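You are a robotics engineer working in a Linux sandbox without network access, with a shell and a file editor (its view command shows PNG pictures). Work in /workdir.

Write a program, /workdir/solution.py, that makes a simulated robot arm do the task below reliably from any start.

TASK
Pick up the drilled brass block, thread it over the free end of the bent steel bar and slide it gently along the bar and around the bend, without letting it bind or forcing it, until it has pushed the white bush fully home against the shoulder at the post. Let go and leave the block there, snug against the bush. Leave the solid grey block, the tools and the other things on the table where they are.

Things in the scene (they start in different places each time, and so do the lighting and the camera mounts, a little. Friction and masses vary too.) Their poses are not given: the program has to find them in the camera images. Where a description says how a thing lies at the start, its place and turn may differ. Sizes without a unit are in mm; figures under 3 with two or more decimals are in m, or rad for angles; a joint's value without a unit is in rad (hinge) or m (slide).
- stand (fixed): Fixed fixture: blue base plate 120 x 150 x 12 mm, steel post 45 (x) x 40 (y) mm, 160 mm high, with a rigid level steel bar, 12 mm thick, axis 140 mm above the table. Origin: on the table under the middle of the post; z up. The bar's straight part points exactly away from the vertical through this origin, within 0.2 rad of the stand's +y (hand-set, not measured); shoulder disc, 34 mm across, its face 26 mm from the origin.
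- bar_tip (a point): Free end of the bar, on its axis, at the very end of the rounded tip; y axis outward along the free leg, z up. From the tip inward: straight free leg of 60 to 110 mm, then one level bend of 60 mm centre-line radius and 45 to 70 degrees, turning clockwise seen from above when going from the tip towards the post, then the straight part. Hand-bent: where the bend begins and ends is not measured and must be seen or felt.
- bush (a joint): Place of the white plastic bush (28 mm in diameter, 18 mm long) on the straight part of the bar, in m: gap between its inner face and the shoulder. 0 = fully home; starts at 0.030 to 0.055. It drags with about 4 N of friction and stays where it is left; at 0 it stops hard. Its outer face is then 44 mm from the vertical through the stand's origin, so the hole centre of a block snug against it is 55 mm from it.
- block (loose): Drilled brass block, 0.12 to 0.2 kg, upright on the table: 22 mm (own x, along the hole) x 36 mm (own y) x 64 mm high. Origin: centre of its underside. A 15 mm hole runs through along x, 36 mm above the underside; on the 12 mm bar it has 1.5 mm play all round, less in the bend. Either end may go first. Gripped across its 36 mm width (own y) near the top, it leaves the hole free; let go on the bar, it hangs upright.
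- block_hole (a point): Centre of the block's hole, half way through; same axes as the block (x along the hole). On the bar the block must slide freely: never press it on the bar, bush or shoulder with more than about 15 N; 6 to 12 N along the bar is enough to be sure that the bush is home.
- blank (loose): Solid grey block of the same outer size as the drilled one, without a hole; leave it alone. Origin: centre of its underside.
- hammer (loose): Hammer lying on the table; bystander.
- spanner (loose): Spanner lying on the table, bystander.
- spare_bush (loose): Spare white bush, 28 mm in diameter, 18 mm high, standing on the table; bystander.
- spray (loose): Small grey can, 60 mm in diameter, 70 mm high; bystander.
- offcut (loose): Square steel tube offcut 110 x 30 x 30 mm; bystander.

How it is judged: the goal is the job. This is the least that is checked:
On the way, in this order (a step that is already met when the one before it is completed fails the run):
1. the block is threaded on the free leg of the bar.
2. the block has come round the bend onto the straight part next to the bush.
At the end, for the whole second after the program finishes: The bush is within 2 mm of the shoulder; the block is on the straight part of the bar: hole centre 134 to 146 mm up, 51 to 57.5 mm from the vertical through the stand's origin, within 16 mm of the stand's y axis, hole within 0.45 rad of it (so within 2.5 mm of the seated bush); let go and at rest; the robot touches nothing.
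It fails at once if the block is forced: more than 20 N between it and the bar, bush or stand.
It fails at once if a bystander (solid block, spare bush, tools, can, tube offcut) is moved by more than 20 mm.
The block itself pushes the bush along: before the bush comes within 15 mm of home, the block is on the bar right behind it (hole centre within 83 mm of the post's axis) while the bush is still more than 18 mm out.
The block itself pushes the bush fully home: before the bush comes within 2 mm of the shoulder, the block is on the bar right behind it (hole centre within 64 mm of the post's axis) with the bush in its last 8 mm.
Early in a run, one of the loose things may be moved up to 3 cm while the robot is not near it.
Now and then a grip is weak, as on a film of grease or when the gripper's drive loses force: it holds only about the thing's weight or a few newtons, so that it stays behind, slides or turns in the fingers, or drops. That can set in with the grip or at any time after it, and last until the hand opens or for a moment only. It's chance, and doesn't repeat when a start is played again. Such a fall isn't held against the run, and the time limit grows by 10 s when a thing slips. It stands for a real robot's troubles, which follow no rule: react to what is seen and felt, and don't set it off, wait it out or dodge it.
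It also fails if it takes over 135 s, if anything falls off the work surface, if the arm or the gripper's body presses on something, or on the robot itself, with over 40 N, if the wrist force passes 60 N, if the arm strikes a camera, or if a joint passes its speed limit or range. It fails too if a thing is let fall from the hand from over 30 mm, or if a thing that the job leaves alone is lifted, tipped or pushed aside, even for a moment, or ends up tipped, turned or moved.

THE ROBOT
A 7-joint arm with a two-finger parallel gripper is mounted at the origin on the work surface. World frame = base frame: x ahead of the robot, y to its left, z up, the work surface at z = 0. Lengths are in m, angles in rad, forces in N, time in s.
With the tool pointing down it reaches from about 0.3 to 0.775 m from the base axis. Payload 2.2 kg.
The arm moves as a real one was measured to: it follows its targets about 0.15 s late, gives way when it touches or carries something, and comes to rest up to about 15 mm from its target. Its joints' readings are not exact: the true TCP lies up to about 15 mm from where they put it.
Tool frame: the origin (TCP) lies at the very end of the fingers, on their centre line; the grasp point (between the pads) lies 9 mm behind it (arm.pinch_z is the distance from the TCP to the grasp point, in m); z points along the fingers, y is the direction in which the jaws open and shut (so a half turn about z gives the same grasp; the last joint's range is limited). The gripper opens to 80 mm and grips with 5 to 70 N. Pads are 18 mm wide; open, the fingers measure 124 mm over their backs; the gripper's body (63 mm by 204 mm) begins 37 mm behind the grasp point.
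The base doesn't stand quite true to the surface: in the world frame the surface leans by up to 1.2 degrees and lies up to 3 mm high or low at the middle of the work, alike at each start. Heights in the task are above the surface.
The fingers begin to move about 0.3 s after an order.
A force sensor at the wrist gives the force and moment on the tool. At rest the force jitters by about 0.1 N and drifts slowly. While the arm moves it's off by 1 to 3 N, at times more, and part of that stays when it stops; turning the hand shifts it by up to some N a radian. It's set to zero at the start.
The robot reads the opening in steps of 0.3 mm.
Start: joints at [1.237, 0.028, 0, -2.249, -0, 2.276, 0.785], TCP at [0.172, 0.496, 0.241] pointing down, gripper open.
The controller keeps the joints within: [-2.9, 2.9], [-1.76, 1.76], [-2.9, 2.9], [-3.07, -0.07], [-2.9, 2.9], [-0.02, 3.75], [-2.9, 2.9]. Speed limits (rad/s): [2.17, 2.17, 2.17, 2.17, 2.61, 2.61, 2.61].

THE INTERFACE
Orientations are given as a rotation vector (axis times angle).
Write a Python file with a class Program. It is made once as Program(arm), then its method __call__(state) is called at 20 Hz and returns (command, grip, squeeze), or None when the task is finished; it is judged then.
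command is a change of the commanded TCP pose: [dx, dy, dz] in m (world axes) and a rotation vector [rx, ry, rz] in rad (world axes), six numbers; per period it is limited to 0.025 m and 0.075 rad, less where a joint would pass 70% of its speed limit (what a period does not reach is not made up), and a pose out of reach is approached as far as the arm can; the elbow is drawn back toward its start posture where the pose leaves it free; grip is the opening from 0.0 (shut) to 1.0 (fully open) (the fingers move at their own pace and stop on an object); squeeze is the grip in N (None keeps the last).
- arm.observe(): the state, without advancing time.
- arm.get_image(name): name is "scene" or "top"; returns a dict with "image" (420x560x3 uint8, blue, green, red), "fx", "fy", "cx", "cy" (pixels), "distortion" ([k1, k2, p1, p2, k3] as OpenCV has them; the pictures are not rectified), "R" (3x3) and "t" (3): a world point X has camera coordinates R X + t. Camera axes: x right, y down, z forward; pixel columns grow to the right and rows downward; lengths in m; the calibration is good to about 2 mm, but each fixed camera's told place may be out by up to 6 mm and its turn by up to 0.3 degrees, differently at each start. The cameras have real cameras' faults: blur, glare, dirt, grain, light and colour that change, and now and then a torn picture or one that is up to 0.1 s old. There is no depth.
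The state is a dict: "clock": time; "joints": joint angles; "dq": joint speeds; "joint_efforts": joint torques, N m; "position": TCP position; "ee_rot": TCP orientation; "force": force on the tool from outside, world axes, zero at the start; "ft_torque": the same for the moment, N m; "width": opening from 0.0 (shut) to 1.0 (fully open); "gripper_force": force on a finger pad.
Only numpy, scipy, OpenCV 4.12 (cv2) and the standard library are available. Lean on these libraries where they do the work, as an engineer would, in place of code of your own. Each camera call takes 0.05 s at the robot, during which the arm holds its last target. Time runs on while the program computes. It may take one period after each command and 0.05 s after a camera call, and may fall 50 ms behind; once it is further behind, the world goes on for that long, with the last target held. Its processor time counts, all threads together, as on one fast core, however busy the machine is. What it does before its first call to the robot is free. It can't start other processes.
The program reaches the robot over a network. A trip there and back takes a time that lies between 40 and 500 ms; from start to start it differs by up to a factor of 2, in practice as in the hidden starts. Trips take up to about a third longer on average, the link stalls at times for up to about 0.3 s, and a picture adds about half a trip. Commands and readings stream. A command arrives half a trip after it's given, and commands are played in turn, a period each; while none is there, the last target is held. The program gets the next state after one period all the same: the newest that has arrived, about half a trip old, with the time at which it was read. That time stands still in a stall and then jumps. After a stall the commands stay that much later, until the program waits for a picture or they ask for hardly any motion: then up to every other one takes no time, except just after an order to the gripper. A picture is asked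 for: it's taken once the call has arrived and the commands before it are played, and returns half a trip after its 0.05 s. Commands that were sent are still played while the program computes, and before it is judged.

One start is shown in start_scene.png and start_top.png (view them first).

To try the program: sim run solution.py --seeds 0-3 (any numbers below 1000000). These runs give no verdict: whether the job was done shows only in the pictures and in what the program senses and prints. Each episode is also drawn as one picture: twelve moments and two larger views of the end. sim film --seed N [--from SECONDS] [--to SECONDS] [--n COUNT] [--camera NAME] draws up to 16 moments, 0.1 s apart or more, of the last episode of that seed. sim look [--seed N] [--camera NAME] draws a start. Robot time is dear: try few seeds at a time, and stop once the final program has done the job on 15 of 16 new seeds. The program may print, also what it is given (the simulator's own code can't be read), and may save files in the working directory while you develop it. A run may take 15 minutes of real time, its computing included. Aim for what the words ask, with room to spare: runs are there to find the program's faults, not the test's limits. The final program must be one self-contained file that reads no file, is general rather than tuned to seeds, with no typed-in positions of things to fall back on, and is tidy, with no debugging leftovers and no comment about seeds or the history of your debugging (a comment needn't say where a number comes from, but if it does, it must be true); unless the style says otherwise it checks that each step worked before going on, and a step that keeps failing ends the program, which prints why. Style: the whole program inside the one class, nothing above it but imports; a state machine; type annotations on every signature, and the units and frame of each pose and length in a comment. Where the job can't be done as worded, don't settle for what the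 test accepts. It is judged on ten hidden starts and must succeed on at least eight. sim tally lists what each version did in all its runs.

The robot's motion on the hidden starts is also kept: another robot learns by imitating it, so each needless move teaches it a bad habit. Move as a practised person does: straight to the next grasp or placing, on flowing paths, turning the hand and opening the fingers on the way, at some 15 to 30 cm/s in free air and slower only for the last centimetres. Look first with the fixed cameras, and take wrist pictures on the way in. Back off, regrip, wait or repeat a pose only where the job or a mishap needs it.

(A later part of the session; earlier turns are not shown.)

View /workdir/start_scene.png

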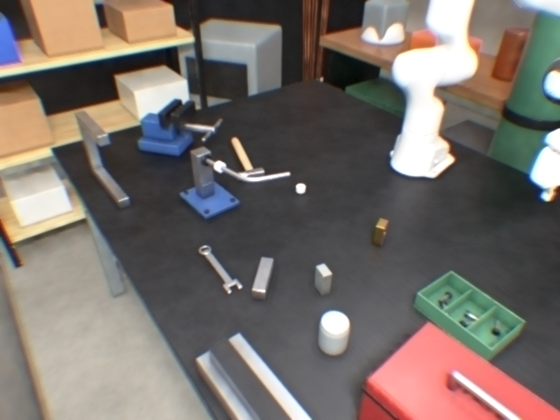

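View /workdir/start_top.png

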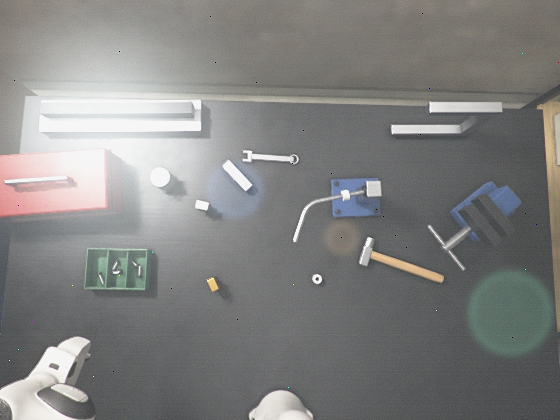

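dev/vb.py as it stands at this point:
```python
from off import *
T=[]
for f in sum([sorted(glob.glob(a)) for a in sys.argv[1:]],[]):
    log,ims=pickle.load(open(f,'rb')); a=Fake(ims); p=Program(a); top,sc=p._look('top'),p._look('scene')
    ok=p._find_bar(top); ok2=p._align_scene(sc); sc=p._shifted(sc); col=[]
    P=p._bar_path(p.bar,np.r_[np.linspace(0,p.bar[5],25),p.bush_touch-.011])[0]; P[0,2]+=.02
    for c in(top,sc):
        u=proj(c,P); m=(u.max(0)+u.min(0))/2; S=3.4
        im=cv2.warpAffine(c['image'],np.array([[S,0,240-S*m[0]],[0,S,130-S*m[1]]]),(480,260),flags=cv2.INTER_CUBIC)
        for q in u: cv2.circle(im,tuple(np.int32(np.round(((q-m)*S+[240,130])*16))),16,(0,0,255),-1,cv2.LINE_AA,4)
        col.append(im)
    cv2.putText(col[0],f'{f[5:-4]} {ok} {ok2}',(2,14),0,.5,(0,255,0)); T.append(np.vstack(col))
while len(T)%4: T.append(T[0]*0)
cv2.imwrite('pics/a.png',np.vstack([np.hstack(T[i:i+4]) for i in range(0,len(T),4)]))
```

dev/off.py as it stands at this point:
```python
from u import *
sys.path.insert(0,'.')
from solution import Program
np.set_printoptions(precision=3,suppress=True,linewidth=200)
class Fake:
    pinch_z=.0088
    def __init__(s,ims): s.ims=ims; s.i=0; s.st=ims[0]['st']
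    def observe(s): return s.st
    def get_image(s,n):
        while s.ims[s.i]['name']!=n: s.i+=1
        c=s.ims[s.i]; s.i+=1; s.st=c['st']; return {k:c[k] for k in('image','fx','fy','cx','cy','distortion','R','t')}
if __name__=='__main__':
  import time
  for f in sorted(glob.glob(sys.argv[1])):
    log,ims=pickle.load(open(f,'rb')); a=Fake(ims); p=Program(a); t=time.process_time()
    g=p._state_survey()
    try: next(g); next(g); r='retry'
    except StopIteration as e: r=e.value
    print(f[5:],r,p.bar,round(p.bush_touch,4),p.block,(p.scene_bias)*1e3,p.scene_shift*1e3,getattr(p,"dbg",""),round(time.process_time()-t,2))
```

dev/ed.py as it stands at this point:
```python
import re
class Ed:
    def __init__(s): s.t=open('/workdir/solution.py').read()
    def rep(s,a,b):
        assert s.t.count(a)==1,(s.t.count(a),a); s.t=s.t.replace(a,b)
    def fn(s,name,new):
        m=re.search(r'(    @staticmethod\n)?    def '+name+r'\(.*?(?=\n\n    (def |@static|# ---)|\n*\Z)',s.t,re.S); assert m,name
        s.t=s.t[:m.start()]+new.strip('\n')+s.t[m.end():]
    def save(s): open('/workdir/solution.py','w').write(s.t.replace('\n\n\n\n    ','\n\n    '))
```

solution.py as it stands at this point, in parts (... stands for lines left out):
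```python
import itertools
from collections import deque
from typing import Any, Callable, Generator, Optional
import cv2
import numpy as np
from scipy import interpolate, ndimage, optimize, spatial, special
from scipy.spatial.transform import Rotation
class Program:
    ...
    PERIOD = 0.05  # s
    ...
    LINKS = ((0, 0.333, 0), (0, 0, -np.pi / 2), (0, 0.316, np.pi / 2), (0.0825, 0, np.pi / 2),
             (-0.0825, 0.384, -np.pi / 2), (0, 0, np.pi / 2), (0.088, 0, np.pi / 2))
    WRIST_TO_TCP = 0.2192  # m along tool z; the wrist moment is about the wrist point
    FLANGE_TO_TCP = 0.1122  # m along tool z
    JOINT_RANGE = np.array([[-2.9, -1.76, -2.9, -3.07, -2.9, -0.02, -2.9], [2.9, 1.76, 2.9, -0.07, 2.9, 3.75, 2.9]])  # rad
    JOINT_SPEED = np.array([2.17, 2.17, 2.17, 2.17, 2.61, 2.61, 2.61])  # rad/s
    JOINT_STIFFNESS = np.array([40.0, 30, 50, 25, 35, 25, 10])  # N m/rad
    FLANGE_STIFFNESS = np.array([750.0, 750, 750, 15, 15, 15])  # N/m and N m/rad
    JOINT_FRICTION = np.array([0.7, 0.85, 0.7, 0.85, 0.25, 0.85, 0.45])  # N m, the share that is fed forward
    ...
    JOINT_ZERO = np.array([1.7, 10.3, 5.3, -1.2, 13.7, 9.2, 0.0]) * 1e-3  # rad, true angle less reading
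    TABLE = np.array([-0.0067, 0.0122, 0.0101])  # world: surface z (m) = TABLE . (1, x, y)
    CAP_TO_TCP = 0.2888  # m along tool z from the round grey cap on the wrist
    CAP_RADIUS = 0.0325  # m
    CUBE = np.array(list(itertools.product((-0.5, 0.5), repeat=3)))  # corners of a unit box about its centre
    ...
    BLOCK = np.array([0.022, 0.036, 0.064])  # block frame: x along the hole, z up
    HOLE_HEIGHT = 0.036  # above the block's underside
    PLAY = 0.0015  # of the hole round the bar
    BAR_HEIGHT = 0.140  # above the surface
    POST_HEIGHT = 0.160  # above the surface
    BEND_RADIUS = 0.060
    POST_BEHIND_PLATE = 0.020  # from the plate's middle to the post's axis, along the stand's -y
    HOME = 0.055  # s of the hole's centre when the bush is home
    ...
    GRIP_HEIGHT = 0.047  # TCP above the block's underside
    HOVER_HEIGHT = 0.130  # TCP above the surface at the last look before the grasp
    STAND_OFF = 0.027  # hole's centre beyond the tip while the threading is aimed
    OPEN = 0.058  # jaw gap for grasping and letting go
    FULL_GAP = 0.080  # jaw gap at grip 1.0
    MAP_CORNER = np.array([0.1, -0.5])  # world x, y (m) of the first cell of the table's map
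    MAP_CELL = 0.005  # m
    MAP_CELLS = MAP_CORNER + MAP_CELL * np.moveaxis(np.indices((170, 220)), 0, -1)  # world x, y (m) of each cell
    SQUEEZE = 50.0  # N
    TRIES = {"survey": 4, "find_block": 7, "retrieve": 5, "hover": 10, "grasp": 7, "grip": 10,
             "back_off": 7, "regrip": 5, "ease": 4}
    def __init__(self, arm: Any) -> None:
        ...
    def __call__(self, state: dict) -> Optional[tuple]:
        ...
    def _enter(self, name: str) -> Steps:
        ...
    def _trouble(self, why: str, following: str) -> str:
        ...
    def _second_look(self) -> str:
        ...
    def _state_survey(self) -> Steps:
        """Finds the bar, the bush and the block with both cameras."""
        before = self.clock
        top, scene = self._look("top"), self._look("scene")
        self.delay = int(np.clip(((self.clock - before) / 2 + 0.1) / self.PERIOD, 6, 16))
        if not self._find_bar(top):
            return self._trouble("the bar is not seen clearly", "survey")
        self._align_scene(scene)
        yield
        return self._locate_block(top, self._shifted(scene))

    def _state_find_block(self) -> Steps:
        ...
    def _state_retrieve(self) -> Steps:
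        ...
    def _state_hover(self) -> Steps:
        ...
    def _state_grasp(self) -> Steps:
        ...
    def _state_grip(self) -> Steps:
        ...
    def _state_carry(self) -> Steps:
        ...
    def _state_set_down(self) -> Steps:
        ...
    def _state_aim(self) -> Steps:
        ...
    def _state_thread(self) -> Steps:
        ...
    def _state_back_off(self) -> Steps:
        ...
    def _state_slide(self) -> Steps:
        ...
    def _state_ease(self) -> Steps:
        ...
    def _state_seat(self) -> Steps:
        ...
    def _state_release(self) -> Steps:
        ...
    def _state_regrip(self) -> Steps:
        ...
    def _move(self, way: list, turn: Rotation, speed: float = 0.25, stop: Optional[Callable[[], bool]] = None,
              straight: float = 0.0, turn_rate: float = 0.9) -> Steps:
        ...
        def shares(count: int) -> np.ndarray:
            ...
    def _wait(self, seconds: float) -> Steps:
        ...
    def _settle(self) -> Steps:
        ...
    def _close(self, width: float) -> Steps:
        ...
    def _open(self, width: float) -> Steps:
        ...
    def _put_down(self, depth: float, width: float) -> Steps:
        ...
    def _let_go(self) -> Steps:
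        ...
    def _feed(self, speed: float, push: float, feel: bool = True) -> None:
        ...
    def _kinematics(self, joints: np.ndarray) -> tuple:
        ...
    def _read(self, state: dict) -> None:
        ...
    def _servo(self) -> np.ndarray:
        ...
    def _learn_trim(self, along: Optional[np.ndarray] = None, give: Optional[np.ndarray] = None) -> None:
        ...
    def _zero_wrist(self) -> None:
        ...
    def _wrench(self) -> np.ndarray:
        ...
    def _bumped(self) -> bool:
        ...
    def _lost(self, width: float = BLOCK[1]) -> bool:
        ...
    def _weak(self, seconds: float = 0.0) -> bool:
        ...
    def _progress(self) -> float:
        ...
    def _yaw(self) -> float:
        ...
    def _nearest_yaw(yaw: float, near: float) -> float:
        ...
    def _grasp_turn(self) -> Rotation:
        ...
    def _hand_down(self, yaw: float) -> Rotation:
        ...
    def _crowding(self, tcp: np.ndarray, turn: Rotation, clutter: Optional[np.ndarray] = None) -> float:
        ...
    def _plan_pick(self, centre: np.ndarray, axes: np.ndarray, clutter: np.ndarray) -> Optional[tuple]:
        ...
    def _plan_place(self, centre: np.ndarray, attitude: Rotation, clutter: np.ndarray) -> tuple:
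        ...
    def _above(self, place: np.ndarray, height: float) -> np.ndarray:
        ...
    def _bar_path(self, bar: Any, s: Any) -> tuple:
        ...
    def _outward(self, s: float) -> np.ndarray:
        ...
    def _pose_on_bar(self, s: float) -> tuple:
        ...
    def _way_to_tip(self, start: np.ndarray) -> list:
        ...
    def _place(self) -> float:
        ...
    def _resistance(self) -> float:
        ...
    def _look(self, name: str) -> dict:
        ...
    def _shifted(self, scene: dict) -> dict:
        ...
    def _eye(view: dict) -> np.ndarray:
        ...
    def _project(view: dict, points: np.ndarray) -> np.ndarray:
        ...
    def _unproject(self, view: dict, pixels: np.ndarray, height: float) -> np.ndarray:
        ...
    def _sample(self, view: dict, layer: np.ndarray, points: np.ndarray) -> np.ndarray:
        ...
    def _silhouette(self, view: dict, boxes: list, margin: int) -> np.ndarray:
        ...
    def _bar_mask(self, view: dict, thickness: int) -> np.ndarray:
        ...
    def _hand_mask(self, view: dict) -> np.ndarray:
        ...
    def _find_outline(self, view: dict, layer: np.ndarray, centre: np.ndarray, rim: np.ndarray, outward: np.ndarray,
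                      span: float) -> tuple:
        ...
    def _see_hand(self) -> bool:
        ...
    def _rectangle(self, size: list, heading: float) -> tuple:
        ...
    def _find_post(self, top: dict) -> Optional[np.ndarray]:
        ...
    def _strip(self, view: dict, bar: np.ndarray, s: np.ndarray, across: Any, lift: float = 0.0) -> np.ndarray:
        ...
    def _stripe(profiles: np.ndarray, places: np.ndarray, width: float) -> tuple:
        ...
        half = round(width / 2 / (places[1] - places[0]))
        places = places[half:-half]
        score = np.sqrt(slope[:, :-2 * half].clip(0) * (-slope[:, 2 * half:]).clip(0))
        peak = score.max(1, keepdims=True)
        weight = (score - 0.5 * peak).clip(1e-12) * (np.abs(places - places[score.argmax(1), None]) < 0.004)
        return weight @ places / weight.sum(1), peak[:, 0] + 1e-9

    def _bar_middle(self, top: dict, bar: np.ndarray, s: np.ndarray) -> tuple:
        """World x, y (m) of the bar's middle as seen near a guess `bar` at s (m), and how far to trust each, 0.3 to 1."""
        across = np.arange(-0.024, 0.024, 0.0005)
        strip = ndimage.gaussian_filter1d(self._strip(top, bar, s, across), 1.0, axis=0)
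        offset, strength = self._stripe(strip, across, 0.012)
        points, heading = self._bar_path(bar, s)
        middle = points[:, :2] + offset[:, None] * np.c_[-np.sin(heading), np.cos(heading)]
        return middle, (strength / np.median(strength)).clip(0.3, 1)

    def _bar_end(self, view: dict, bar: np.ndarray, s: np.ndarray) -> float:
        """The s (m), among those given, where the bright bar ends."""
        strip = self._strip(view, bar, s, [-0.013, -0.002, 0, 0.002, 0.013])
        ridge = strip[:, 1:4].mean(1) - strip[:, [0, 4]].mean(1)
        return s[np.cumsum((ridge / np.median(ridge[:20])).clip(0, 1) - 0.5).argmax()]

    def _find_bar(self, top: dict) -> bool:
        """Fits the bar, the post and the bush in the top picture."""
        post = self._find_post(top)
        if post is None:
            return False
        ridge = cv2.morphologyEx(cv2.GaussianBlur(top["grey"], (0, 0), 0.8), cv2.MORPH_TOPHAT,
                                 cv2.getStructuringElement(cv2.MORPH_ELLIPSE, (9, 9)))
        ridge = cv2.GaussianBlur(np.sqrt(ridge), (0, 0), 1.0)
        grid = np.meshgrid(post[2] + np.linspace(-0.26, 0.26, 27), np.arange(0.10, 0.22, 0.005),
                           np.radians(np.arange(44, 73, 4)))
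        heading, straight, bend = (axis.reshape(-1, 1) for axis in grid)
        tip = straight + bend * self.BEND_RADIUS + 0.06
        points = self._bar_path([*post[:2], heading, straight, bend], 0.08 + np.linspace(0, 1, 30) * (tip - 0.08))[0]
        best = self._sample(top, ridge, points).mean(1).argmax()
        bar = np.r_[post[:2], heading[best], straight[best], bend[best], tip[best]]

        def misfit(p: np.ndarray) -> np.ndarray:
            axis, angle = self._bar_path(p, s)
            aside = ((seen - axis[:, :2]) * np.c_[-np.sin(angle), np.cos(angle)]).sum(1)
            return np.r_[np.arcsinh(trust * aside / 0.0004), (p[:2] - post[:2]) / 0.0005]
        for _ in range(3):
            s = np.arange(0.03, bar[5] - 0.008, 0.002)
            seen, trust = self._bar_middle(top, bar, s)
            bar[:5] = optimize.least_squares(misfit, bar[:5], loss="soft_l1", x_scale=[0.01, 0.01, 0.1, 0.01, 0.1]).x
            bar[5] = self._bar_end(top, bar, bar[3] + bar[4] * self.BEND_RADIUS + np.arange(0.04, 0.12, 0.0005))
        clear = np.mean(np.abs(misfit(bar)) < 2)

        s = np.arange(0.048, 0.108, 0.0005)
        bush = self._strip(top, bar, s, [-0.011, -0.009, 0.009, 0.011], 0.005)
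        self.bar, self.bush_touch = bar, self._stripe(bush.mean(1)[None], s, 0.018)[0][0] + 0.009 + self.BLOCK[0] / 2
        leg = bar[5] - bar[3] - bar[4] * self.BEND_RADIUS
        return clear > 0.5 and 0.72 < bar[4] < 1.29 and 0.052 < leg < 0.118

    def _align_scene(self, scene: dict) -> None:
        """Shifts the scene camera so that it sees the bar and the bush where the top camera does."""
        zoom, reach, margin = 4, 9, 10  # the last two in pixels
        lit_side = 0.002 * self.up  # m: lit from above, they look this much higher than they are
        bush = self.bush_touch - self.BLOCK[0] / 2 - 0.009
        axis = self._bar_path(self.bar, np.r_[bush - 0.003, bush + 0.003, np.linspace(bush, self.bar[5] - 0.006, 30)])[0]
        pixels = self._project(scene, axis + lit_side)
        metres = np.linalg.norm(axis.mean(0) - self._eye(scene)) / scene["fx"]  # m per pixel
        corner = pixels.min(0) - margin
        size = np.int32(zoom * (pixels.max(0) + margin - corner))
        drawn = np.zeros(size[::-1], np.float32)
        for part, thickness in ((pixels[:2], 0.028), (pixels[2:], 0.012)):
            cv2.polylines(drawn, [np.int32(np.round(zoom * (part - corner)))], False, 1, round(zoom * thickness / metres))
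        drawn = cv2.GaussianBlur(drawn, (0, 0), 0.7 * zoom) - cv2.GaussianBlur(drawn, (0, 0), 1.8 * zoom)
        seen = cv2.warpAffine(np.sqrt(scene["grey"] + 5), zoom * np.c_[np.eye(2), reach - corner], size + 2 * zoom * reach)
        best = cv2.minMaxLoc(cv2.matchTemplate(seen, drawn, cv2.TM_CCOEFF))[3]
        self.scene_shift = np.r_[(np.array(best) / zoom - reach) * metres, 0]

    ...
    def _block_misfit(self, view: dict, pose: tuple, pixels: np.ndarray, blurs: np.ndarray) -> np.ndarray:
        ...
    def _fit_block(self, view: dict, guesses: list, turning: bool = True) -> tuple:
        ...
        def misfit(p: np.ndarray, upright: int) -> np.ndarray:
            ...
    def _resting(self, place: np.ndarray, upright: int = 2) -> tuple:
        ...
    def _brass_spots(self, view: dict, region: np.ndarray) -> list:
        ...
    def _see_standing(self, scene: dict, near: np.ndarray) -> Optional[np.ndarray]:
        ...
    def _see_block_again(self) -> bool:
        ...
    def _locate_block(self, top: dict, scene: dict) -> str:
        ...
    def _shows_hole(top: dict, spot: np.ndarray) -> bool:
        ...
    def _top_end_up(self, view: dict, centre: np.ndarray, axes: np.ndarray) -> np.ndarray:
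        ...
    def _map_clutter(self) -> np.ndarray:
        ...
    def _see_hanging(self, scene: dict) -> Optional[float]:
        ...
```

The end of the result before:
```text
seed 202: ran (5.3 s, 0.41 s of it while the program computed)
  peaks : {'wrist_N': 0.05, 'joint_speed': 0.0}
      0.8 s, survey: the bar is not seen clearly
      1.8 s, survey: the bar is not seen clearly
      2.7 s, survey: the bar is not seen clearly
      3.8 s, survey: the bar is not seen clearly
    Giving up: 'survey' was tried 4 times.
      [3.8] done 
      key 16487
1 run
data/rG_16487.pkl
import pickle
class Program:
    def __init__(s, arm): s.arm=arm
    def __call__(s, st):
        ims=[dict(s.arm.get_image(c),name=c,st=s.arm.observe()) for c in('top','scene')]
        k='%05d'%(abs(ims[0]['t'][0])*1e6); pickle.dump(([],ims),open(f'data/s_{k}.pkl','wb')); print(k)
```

```bash
cd /workdir && python3 dev/vb.py data/rG_16487.pkl && cat > dev/t7.py <<'EOF'
from off import *
log,ims=pickle.load(open(sys.argv[1],'rb')); a=Fake(ims); p=Program(a); T=[]
for i in range(4):
    top,sc=p._look('top'),p._look('scene')
    post=p._find_post(top); ok=p._find_bar(top); b=p.bar
    s=np.arange(0.03,b[5]-.008,.002); seen,tr=p._bar_middle(top,b,s); ax,an=p._bar_path(b,s)
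    aside=((seen-ax[:,:2])*np.c_[-np.sin(an),np.cos(an)]).sum(1)
    print(ok,post,b,'leg',b[5]-b[3]-b[4]*.06,'clear',np.mean(np.abs(np.arcsinh(tr*aside/.0004))<2),p.bush_touch)
    st=p._strip(top,b,np.arange(0,b[5]+.04,.0005),np.arange(-.024,.024,.0005)).T
    T.append(cv2.resize(np.uint8((st*16).clip(0,255)),(1400,192)))
    print(np.round(st[::2,250:450].mean(1)**2))
cv2.imwrite('pics/b.png',np.vstack(T))
EOF
python3 dev/t7.py data/rG_16487.pkl
```

View /workdir/pics/a.png

View /workdir/pics/b.png

```text
False [ 0.544 -0.33   1.603] [ 0.545 -0.33   1.515  0.144  1.151  0.299] leg 0.08650000000000006 clear 0.4351145038167939 0.09047533481987999
[ 99.  97.  98. 100. 100.  99.  98.  98.  99.  99.  99. 100. 100.  98.  96.  95.  95.  96.  98. 100. 104. 113. 127. 143. 155. 165. 167. 157. 138. 117. 100.  91.  89.  90.  92.  94.  96.  95.  96.
  96.  96.  96.  96.  96.  96.  97. 100. 103.]
False [ 0.544 -0.33   1.595] [ 0.546 -0.33   1.557  0.148  1.105  0.296] leg 0.08200000000000005 clear 0.49230769230769234 0.08976925833915911
[ 94.  91.  91.  93.  94.  93.  93.  94.  94.  93.  93.  93.  92.  93.  94.  95. 100. 109. 119. 126. 133. 138. 137. 134. 129. 124. 114. 106.  99.  94.  89.  87.  87.  90.  92.  93.  92.  92.  94.
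  96.  95.  94.  93.  93.  95.  96.  96.  95.]
False [ 0.544 -0.33   1.601] [ 0.543 -0.33   1.495  0.143  1.17   0.303] leg 0.08950000000000001 clear 0.42857142857142855 0.09051031608662939
[102. 103. 103. 102. 102. 102. 102. 102. 103. 103. 103. 102. 102. 101. 101. 100. 101. 101. 102. 102. 102. 107. 118. 133. 148. 159. 170. 175. 168. 148. 124. 104.  93.  91.  94.  99. 101. 101. 100.
 100.  99.  99.  99. 100. 100. 100. 101. 102.]
False [ 0.544 -0.33   1.574] [ 0.545 -0.33   1.512  0.142  1.118  0.297] leg 0.08750000000000002 clear 0.3923076923076923 0.09027384772232366
[ 98.  98.  99.  98.  97.  96.  96.  98.  99. 100. 100. 100.  99.  99.  99.  98.  95.  92.  94.  99. 108. 120. 134. 148. 160. 169. 168. 151. 127. 104.  92.  88.  91.  94.  97. 100. 102. 103. 103.
 103. 103. 100.  97.  95.  95.  97.  99. 100.]
```

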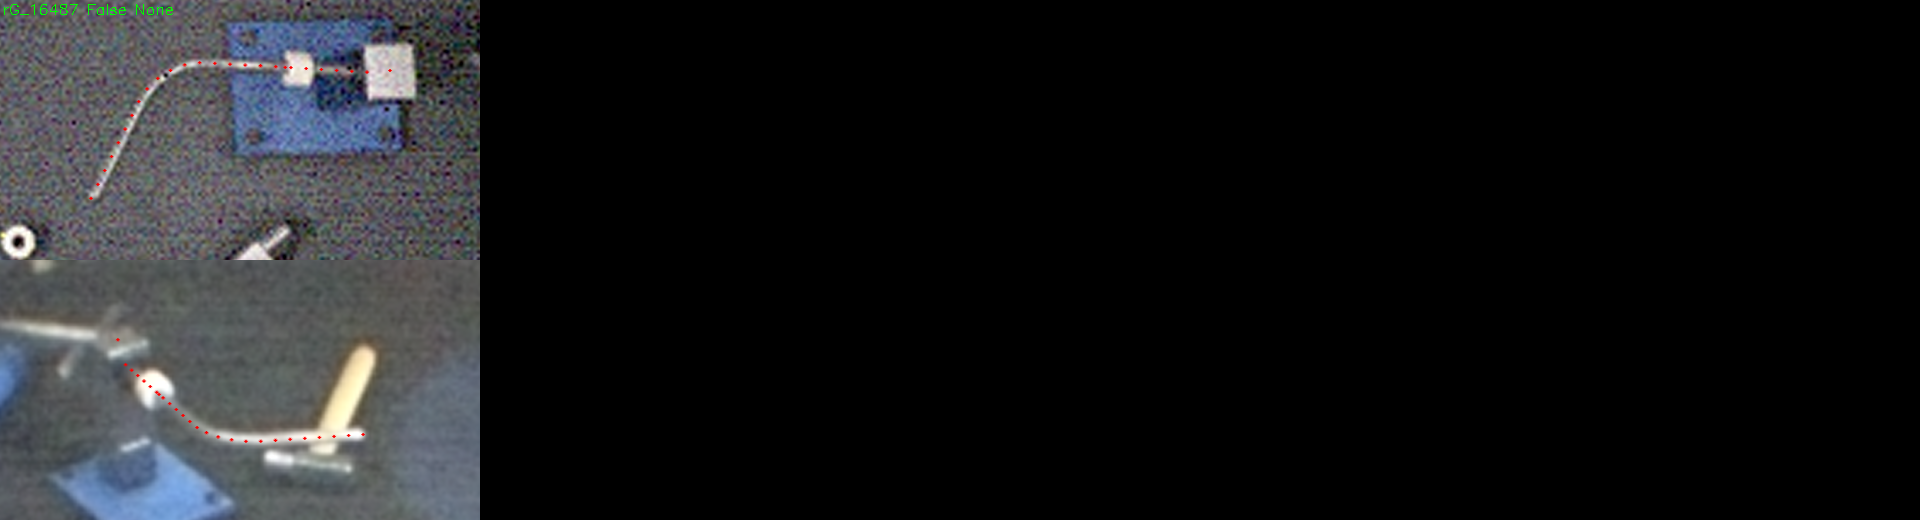

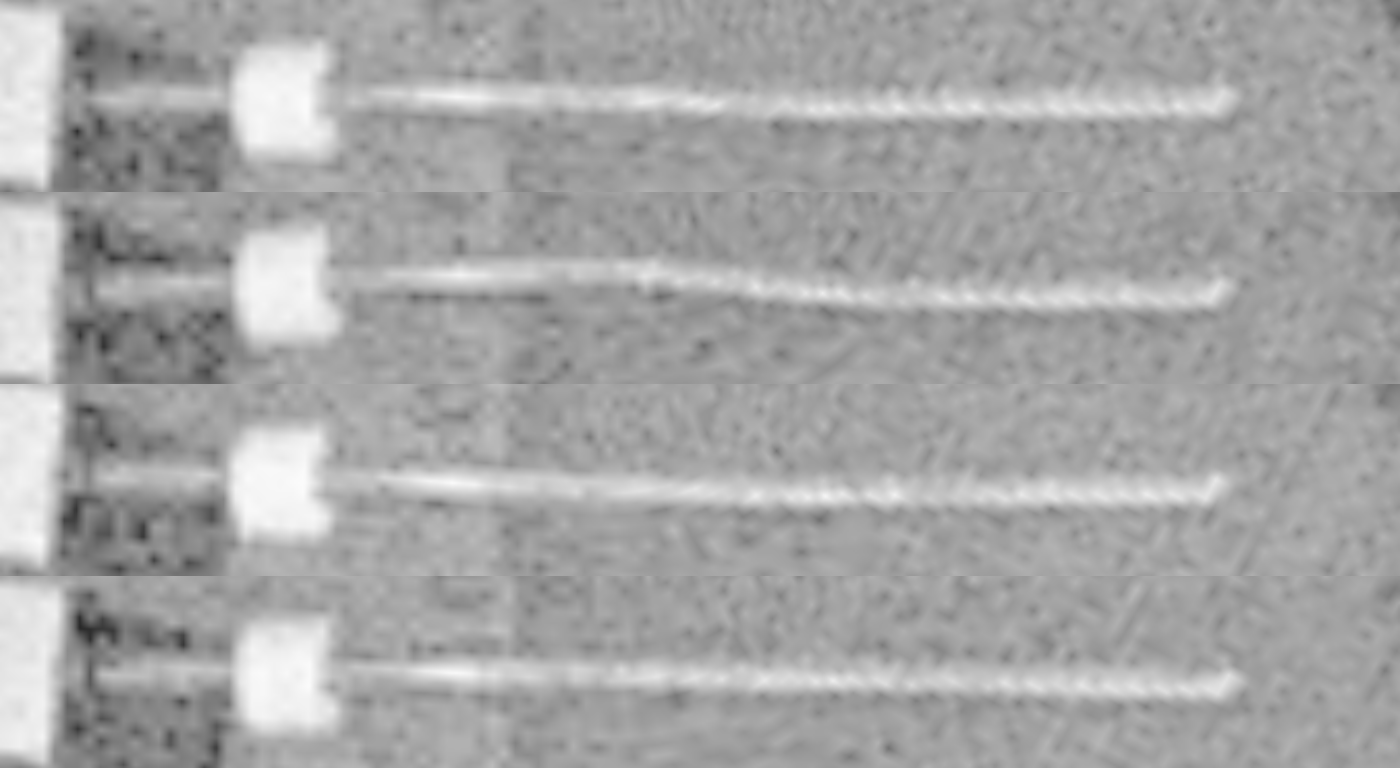

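```bash
cd /workdir && cat > dev/t8.py <<'EOF'
from off import *
from scipy import ndimage
class P2(Program):
    def _bar_middle(self, top, bar, s):
        across = np.arange(-0.024, 0.024, 0.0005)
        strip = ndimage.gaussian_filter1d(self._strip(top, bar, s, across), self.sm, axis=0)
        c=[(self._stripe(strip, across, w),w) for w in self.ws]
        self.prof=[np.median(x[0][1]) for x in c]
        (offset, strength),self.w = max(c,key=lambda x:np.median(x[0][1])*(x[1]**self.pw))
        points, heading = self._bar_path(bar, s)
        middle = points[:, :2] + offset[:, None] * np.c_[-np.sin(heading), np.cos(heading)]
        return middle, (strength / np.median(strength)).clip(0.3, 1)
def run(p,top):
    ok=p._find_bar(top); b=p.bar
    s=np.arange(0.03,b[5]-.008,.002); seen,tr=p._bar_middle(top,b,s); ax,an=p._bar_path(b,s)
    aside=((seen-ax[:,:2])*np.c_[-np.sin(an),np.cos(an)]).sum(1)
    return ok,np.mean(np.abs(np.arcsinh(tr*aside/.0004))<2),p._bar_path(b,b[5])[0],b.copy()
seenk=set()
for f in sorted(glob.glob('data/s_*.pkl')+glob.glob('data/r*.pkl')):
    k=f[-9:-4]
    if k in seenk: continue
    seenk.add(k)
    log,ims=pickle.load(open(f,'rb')); a=Fake(ims); p=Program(a); q=P2(a); q.sm=1.5; q.ws=(.006,.008,.010,.012); q.pw=.3
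    for i in range(4 if 'rG' in f else 1):
        top=p._look('top'); r=run(p,top); r2=run(q,top); d=r2[2]-r[2]; o=p._outward(p.bar[5])
        print(f[5:-4],r[0],'%.2f'%r[1],r2[0],'%.2f'%r2[1],q.w,np.array(q.prof)/max(q.prof),'tip lat %.1f along %.1f'%(np.cross(o,d)[2]*1e3,d@o*1e3),'dh %.3f db %.3f'%(r2[3][2]-r[3][2],r2[3][2]+r2[3][4]-r[3][2]-r[3][4]), r2[3] if 'rG' in f else '')
EOF
python3 dev/t8.py
```

```text
rF_11504 True 0.92 True 0.97 0.01 [0.696 0.923 1.    0.696] tip lat 0.6 along -0.1 dh -0.001 db 0.007 
rF_66077 True 1.00 True 0.99 0.01 [0.951 1.    1.    0.941] tip lat 0.2 along 0.3 dh 0.000 db -0.004 
rG_16487 False 0.44 True 0.95 0.006 [1.    0.86  0.574 0.377] tip lat 1.5 along -2.6 dh -0.002 db -0.013 [ 0.545 -0.33   1.514  0.141  1.139  0.295]
rG_16487 False 0.49 True 0.95 0.006 [1.    0.893 0.577 0.406] tip lat 1.9 along -1.1 dh -0.037 db -0.001 [ 0.545 -0.33   1.52   0.141  1.141  0.297]
rG_16487 False 0.43 True 0.95 0.006 [1.    0.887 0.594 0.385] tip lat 2.6 along -1.6 dh 0.024 db -0.009 [ 0.545 -0.33   1.519  0.141  1.137  0.298]
rG_16487 False 0.39 True 0.95 0.008 [1.    0.947 0.693 0.377] tip lat 3.3 along 1.2 dh 0.001 db 0.031 [ 0.545 -0.33   1.513  0.142  1.148  0.298]
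ra_13841 True 0.86 True 0.91 0.01 [0.876 0.965 1.    0.885] tip lat 0.9 along 0.1 dh -0.002 db 0.005 
ra_27748 True 0.93 True 0.91 0.008 [0.969 1.    0.877 0.655] tip lat 0.9 along -0.1 dh 0.006 db 0.003 
ra_36110 True 0.77 True 0.87 0.01 [0.92  1.    0.967 0.783] tip lat -0.3 along 0.1 dh 0.001 db -0.004 
ra_50784 True 0.92 True 0.96 0.008 [1.    0.945 0.786 0.537] tip lat 0.8 along 0.4 dh 0.009 db -0.000 
rb_00115 True 0.96 True 1.00 0.01 [0.461 0.785 1.    0.909] tip lat 0.4 along -0.2 dh -0.002 db -0.000 
rb_04850 True 0.95 True 0.95 0.008 [1.    0.953 0.798 0.572] tip lat 0.7 along 0.0 dh 0.008 db -0.003 
rb_13331 True 0.95 True 0.95 0.012 [0.694 0.885 0.977 1.   ] tip lat 0.0 along -0.0 dh -0.000 db 0.001 
rb_30419 True 0.97 True 1.00 0.01 [0.866 1.    0.992 0.718] tip lat 0.1 along -0.1 dh -0.003 db 0.003 
rb_35369 True 0.78 True 0.89 0.01 [0.916 1.    0.947 0.75 ] tip lat 0.3 along 0.3 dh -0.013 db -0.002 
rb_36467 True 0.96 True 0.98 0.008 [0.978 1.    0.829 0.593] tip lat 0.5 along -0.0 dh 0.003 db -0.003 
rb_47545 True 0.93 True 0.95 0.012 [0.377 0.637 0.911 1.   ] tip lat -0.0 along 0.0 dh 0.000 db 0.000 
rb_50126 True 0.97 True 0.97 0.012 [0.096 0.333 0.664 1.   ] tip lat -0.0 along -0.1 dh -0.000 db -0.000 
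rc_13577 True 0.97 True 0.97 0.008 [0.696 1.    0.905 0.678] tip lat -0.2 along 0.0 dh 0.002 db -0.009 
rc_23365 True 0.94 True 0.97 0.01 [0.55  0.897 1.    0.895] tip lat 0.3 along -0.3 dh 0.001 db 0.002 
rc_39891 True 0.66 True 0.95 0.008 [0.888 1.    0.835 0.391] tip lat 0.6 along 0.4 dh 0.018 db 0.001 
rc_43290 True 0.85 True 1.00 0.008 [1.    0.994 0.871 0.666] tip lat 0.9 along 0.0 dh 0.015 db 0.002 
rc_55654 True 0.95 True 0.97 0.01 [0.566 0.888 1.    0.918] tip lat 0.4 along -0.2 dh 0.010 db -0.000 
rd_23217 True 0.85 True 0.97 0.008 [0.914 1.    0.823 0.461] tip lat 0.9 along 0.4 dh 0.002 db 0.002 
rd_33717 True 0.93 True 0.93 0.012 [0.31  0.627 0.939 1.   ] tip lat 0.0 along 0.0 dh -0.000 db 0.000 
rd_43293 True 0.92 True 0.95 0.008 [0.893 1.    0.91  0.701] tip lat 1.1 along -0.3 dh -0.004 db -0.002 
re_17978 True 0.90 True 0.96 0.006 [1.    0.863 0.721 0.511] tip lat 1.6 along 0.6 dh 0.005 db 0.002 
re_30789 True 0.93 True 0.98 0.01 [0.961 1.    0.937 0.659] tip lat 0.3 along -0.3 dh -0.001 db 0.001 
re_51020 True 0.92 True 0.92 0.01 [0.922 1.    0.954 0.855] tip lat -0.3 along 0.3 dh 0.002 db 0.001 
s_03176 True 0.95 True 0.96 0.01 [0.605 0.906 1.    0.829] tip lat -0.3 along -0.0 dh -0.001 db -0.010 
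s_10871 True 0.90 True 0.96 0.008 [1.    0.978 0.768 0.621] tip lat 0.9 along -0.1 dh -0.002 db 0.000 
s_15092 True 0.98 True 1.00 0.012 [0.463 0.78  1.    0.956] tip lat -0.0 along -0.0 dh -0.000 db -0.000 
s_15365 True 0.91 True 0.95 0.01 [0.716 0.932 1.    0.872] tip lat -0.2 along -0.3 dh -0.001 db -0.006 
s_17061 True 0.92 True 0.94 0.01 [0.62  0.864 1.    0.768] tip lat -0.3 along 0.2 dh -0.006 db -0.003 
s_19951 True 0.98 True 1.00 0.01 [0.85  1.    0.943 0.595] tip lat 0.1 along 0.2 dh 0.001 db -0.002 
s_21448 True 0.92 True 0.98 0.006 [1.    0.773 0.625 0.451] tip lat 0.3 along 0.2 dh 0.008 db -0.008 
s_22670 True 0.90 True 0.90 0.008 [0.935 1.    0.933 0.852] tip lat -0.6 along -0.0 dh -0.004 db -0.005 
s_22994 True 0.74 True 0.94 0.008 [1.    0.918 0.828 0.602] tip lat 1.4 along 0.3 dh 0.001 db -0.001 
s_23047 True 0.92 True 0.96 0.008 [0.96  1.    0.861 0.64 ] tip lat 0.1 along -0.3 dh 0.000 db -0.008 
s_23070 True 0.93 True 0.95 0.01 [0.714 0.87  1.    0.83 ] tip lat -0.1 along -0.0 dh -0.003 db 0.001 
s_23405 True 0.90 True 0.95 0.008 [1.    0.936 0.745 0.53 ] tip lat 0.4 along 0.2 dh 0.000 db -0.002 
s_26329 True 0.98 True 0.99 0.01 [0.732 0.982 1.    0.734] tip lat 0.2 along -0.2 dh -0.003 db -0.001 
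s_26520 True 0.88 True 0.91 0.01 [0.53  0.771 1.    0.868] tip lat -0.1 along -0.1 dh -0.002 db 0.002 
s_27199 True 0.93 True 0.98 0.01 [0.58  0.919 1.    0.867] tip lat 0.3 along -0.1 dh -0.000 db 0.002 
s_28887 True 0.90 True 1.00 0.006 [1.    0.89  0.676 0.439] tip lat 1.5 along 0.5 dh 0.005 db 0.002 
s_28953 True 0.97 True 0.97 0.01 [0.954 1.    0.967 0.737] tip lat 0.1 along -0.1 dh 0.004 db -0.001 
s_29148 True 0.91 True 0.94 0.01 [0.633 0.875 1.    0.74 ] tip lat -0.5 along -0.2 dh -0.002 db -0.002 
s_29408 True 0.80 True 0.94 0.008 [1.    0.958 0.792 0.505] tip lat -0.2 along -0.1 dh 0.010 db 0.005 
s_30373 True 0.90 True 0.94 0.008 [1.    0.979 0.821 0.723] tip lat 0.2 along 0.0 dh -0.009 db -0.004 
s_31303 True 0.91 True 0.98 0.008 [0.845 1.    0.904 0.608] tip lat 0.5 along -0.1 dh -0.000 db 0.000 
s_35222 True 0.86 True 0.94 0.008 [0.98  1.    0.774 0.325] tip lat 0.5 along 28.3 dh 0.007 db 0.001 
s_36391 True 0.99 True 1.00 0.01 [0.744 1.    0.995 0.807] tip lat -0.2 along 0.4 dh 0.005 db -0.003 
s_38753 True 0.92 True 0.95 0.01 [0.85  1.    0.973 0.837] tip lat -0.0 along -0.0 dh -0.000 db -0.001 
s_39814 True 0.99 True 0.99 0.01 [0.378 0.739 1.    0.898] tip lat 0.2 along -0.2 dh -0.001 db -0.001 
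s_41953 True 0.91 True 0.93 0.012 [0.819 0.983 1.    0.98 ] tip lat 0.1 along 0.1 dh 0.000 db 0.001 
s_42529 True 0.95 True 0.97 0.01 [0.578 0.918 1.    0.836] tip lat 0.2 along 0.1 dh 0.003 db -0.001 
s_43058 True 0.94 True 0.98 0.008 [0.957 1.    0.885 0.674] tip lat 0.0 along -0.1 dh 0.005 db -0.005 
s_45983 True 0.85 True 0.96 0.008 [1.    0.926 0.725 0.502] tip lat 1.7 along -0.1 dh -0.003 db 0.004 
s_47765 True 0.94 True 0.96 0.01 [0.611 0.908 1.    0.771] tip lat 0.0 along -0.1 dh -0.003 db 0.002 
s_49357 True 0.92 True 0.93 0.008 [0.959 1.    0.914 0.734] tip lat 0.7 along -0.6 dh 0.002 db -0.003 
s_49626 True 0.94 True 0.98 0.008 [0.977 1.    0.893 0.619] tip lat 0.7 along 0.1 dh 0.010 db 0.000 
s_51501 True 0.83 True 0.93 0.008 [1.    0.982 0.805 0.419] tip lat 0.6 along 0.2 dh 0.006 db -0.008 
s_51551 True 0.95 True 0.97 0.012 [0.795 0.979 1.    0.953] tip lat -0.0 along -0.0 dh -0.000 db -0.000 
s_51925 True 0.89 True 0.93 0.008 [0.974 1.    0.751 0.425] tip lat 0.5 along -0.3 dh 0.004 db -0.007 
s_52318 True 0.91 True 0.94 0.01 [1.    0.91  0.863 0.73 ] tip lat -0.2 along 0.2 dh 0.004 db -0.002 
s_54437 True 0.93 True 0.93 0.01 [0.818 1.    0.939 0.701] tip lat -0.2 along -0.2 dh 0.003 db -0.001 
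s_54899 True 0.94 True 0.96 0.01 [0.756 0.992 1.    0.699] tip lat 0.2 along -0.1 dh 0.005 db -0.000 
s_54938 True 0.90 True 0.92 0.006 [1.    0.857 0.751 0.555] tip lat 0.7 along 0.3 dh 0.007 db -0.003 
s_55230 True 0.96 True 0.98 0.008 [0.967 1.    0.919 0.671] tip lat 0.2 along -0.3 dh 0.005 db -0.003 
s_56009 True 0.97 True 1.00 0.008 [1.    0.948 0.786 0.595] tip lat 1.2 along 0.0 dh 0.001 db 0.001 
s_57588 True 0.98 True 0.97 0.01 [0.437 0.806 1.    0.898] tip lat 0.1 along -0.0 dh 0.005 db -0.003 
s_59658 True 0.97 True 0.98 0.01 [0.404 0.737 1.    0.946] tip lat 0.6 along 0.4 dh -0.002 db 0.003 
s_59774 True 0.96 True 0.98 0.01 [1.    0.9   0.916 0.711] tip lat 0.1 along -0.2 dh -0.007 db 0.004 
s_63262 True 0.96 True 1.00 0.01 [0.886 1.    0.955 0.773] tip lat 0.5 along 0.1 dh 0.000 db 0.001 
s_69403 True 0.96 True 0.98 0.01 [0.443 0.811 1.    0.843] tip lat 0.2 along -0.2 dh -0.001 db -0.000 
s_74132 True 0.95 True 0.95 0.008 [0.903 1.    0.861 0.657] tip lat 0.6 along -0.5 dh 0.012 db -0.005
```

```bash
cd /workdir && python3 dev/vb.py data/s_35222.pkl && python3 -c "
import cv2; cv2.imwrite('pics/a.png',cv2.resize(cv2.imread('pics/a.png')[:,:480],None,fx=2,fy=2))"
```

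View /workdir/pics/a.png

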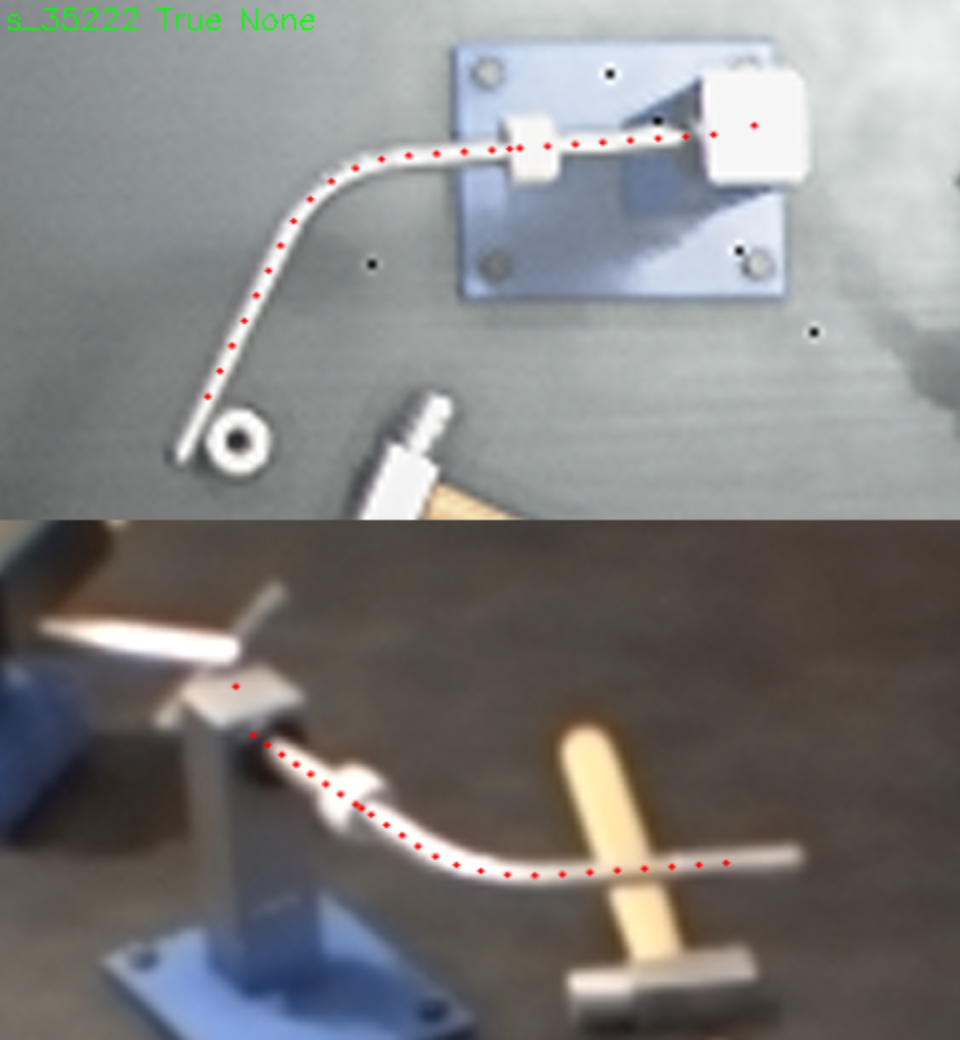

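```bash
cd /workdir && cp solution.py dev/solution_v94.py && cat > dev/e_tip.py <<'EOF'
import sys; sys.path.insert(0,'dev')
from ed import Ed
e=Ed()
e.fn('_bar_middle','''
    def _bar_middle(self, top: dict, bar: np.ndarray, s: np.ndarray) -> tuple:
        """World x, y (m) of the bar's middle as seen near a guess `bar` at s (m), and how far to trust each, 0.3 to 1."""
        across = np.arange(-0.024, 0.024, 0.0005)
        strip = ndimage.gaussian_filter1d(self._strip(top, bar, s, across), 1.5, axis=0)
        stripes = [self._stripe(strip, across, width) for width in (0.012, 0.010, 0.008, 0.006)]  # side light narrows it
        best = max(np.median(strength) for _, strength in stripes)
        offset, strength = next(stripe for stripe in stripes if np.median(stripe[1]) > 0.65 * best)
        points, heading = self._bar_path(bar, s)
        middle = points[:, :2] + offset[:, None] * np.c_[-np.sin(heading), np.cos(heading)]
        return middle, (strength / np.median(strength)).clip(0.3, 1)
''')
e.fn('_bar_end','''
    def _bar_votes(self, view: dict, s: np.ndarray) -> np.ndarray:
        """Whether a picture shows the free leg at s (m): 1 yes, -1 no, 0 where something bright lies behind it.

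        The first 20 places must be on the bar.
        """
        points = self._bar_path(self.bar, s)[0]
        aside = np.cross(points[-1] - points[0], points.mean(0) - self._eye(view))
        across = np.array([[-0.013], [-0.002], [0], [0.002], [0.013]]) * aside / np.linalg.norm(aside)
        strip = np.sqrt(self._sample(view, view["grey"], points[:, None] + across) + 5)
        middle, sides = strip[:, 1:4].mean(1), strip[:, [0, 4]]
        ground = np.median(sides)
        contrast = max(np.median(middle[:20]) - ground, 1.0)
        stands_out = ((middle - sides.max(1)) / contrast / 0.7).clip(0, 1)
        return (stands_out + ((middle - ground) / contrast).clip(0, 1) - 1) * min(contrast / 2, 1.0)

    def _find_tip(self, top: dict, scene: dict) -> float:
        """s (m) of the bar's end: the top picture decides, and the scene picture where that one is in doubt."""
        s = self.bar[3] + self.bar[4] * self.BEND_RADIUS + np.arange(0.04, 0.12, 0.0005)
        return s[np.cumsum(self._bar_votes(top, s) + 0.6 * self._bar_votes(scene, s)).argmax()]

    def _find_bush(self, top: dict) -> float:
        """s (m) of the hole's centre where the block will meet the bush."""
        s = np.arange(0.048, 0.108, 0.0005)
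        flanks = self._strip(top, self.bar, s, [-0.011, -0.009, 0.009, 0.011], 0.005)
        return self._stripe(flanks.mean(1)[None], s, 0.018)[0][0] + 0.009 + self.BLOCK[0] / 2
''')
e.rep('''    def _find_bar(self, top: dict) -> bool:
        """Fits the bar, the post and the bush in the top picture."""''','''    def _find_bar(self, top: dict, scene: dict) -> bool:
        """Fits the bar, the post and the bush, and brings the scene camera into line by them."""''')
e.rep('''        bar = np.r_[post[:2], heading[best], straight[best], bend[best], tip[best]]
''','''        bar = self.bar = np.r_[post[:2], heading[best], straight[best], bend[best], tip[best]]
''')
e.rep('''        for _ in range(3):
            s = np.arange(0.03, bar[5] - 0.008, 0.002)''','''        for rough in (True, False, False):
            s = np.arange(0.03, bar[5] - 0.008, 0.002)''')
e.rep('''            bar[5] = self._bar_end(top, bar, bar[3] + bar[4] * self.BEND_RADIUS + np.arange(0.04, 0.12, 0.0005))
        clear = np.mean(np.abs(misfit(bar)) < 2)

        s = np.arange(0.048, 0.108, 0.0005)
        bush = self._strip(top, bar, s, [-0.011, -0.009, 0.009, 0.011], 0.005)
        self.bar, self.bush_touch = bar, self._stripe(bush.mean(1)[None], s, 0.018)[0][0] + 0.009 + self.BLOCK[0] / 2
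''','''            self.bush_touch = self._find_bush(top)
            self._align_scene(scene)
            bar[5] = self._find_tip(top, self._shifted(scene))
        clear = np.mean(np.abs(misfit(bar)) < 2)
''')
e.rep("for rough in (True, False, False):","for _ in range(3):")
e.rep('''        if not self._find_bar(top):
            return self._trouble("the bar is not seen clearly", "survey")
        self._align_scene(scene)
''','''        if not self._find_bar(top, scene):
            return self._trouble("the bar is not seen clearly", "survey")
''')
e.rep("self.scene_shift = np.r_[(np.array(best) / zoom - reach) * metres, 0]","self.scene_shift = scene[\"t\"] - scene[\"told_t\"] + np.r_[(np.array(best) / zoom - reach) * metres, 0]")
e.save()
EOF
python3 dev/e_tip.py; cat > dev/t9.py <<'EOF'
from off import *
import time
from solution_v94 import Program as Old
seenk=set(); R=[]
for f in sorted(glob.glob('data/s_*.pkl')+glob.glob('data/r*.pkl')):
    k=f[-9:-4]
    if k in seenk: continue
    seenk.add(k)
    log,ims=pickle.load(open(f,'rb')); a=Fake(ims); p=Old(a); q=Program(a)
    for i in range(4 if 'rG' in f else 1):
        top=p._look('top'); sc=q._look('scene'); ok=p._find_bar(top); t=time.process_time(); ok2=q._find_bar(top,sc); t=time.process_time()-t
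        d=q._bar_path(q.bar,q.bar[5])[0]-p._bar_path(p.bar,p.bar[5])[0]; o=p._outward(p.bar[5]); b=q.bar
        s=b[3]+b[4]*.06+np.arange(.04,.12,.0005); e=[(s[np.cumsum(q._bar_votes(v,s)).argmax()]-b[5])*1e3 for v in(top,q._shifted(sc))]
        r=[np.cross(o,d)[2]*1e3,d@o*1e3,*e]; R.append(r+[t])
        if not ok2 or abs(r[0])>1 or abs(r[1])>1.5 or abs(e[0])>2 or abs(e[1])>5: print(f[5:-4],ok,ok2,'lat %.1f along %.1f top-only %.1f scene-only %.1f'%tuple(r))
print(len(R),np.median(R,0),np.percentile(np.abs(R),90,axis=0))
EOF
python3 dev/t9.py
```

```text
rG_16487 False True lat 1.3 along -0.6 top-only -0.5 scene-only 1.0
rG_16487 False True lat 2.4 along -1.4 top-only -0.5 scene-only 1.0
rG_16487 False True lat 3.5 along 1.6 top-only -0.5 scene-only 1.0
rb_36467 True True lat 0.3 along -0.1 top-only 0.0 scene-only -12.5
rd_23217 True True lat 0.8 along -0.1 top-only 0.5 scene-only -54.0
rd_33717 True True lat 0.0 along 1.5 top-only -1.5 scene-only 1.5
re_17978 True True lat 0.3 along 1.7 top-only -1.0 scene-only 2.0
re_51020 True True lat 0.0 along 1.5 top-only -0.5 scene-only 2.0
s_10871 True True lat 0.4 along 1.7 top-only -1.5 scene-only 5.0
s_21448 True True lat 0.2 along 1.3 top-only -1.5 scene-only 10.0
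s_22994 True True lat 1.3 along 1.7 top-only -1.0 scene-only 3.0
s_30373 True True lat -0.0 along 1.9 top-only -1.0 scene-only 2.0
s_35222 True True lat 0.2 along 28.4 top-only -1.0 scene-only 3.5
s_51501 True True lat 0.3 along 1.6 top-only -1.0 scene-only 2.0
s_52318 True True lat 0.1 along 1.7 top-only -1.5 scene-only 2.5
s_54938 True True lat -0.3 along 1.6 top-only -1.5 scene-only 4.5
s_55230 True True lat 0.0 along 1.5 top-only -1.0 scene-only 3.5
s_74132 True True lat -0.0 along 1.5 top-only -0.5 scene-only 0.5
76 [ 0.012  0.712 -0.5    1.25   0.109] [0.509 1.572 1.    3.5   0.115]
```

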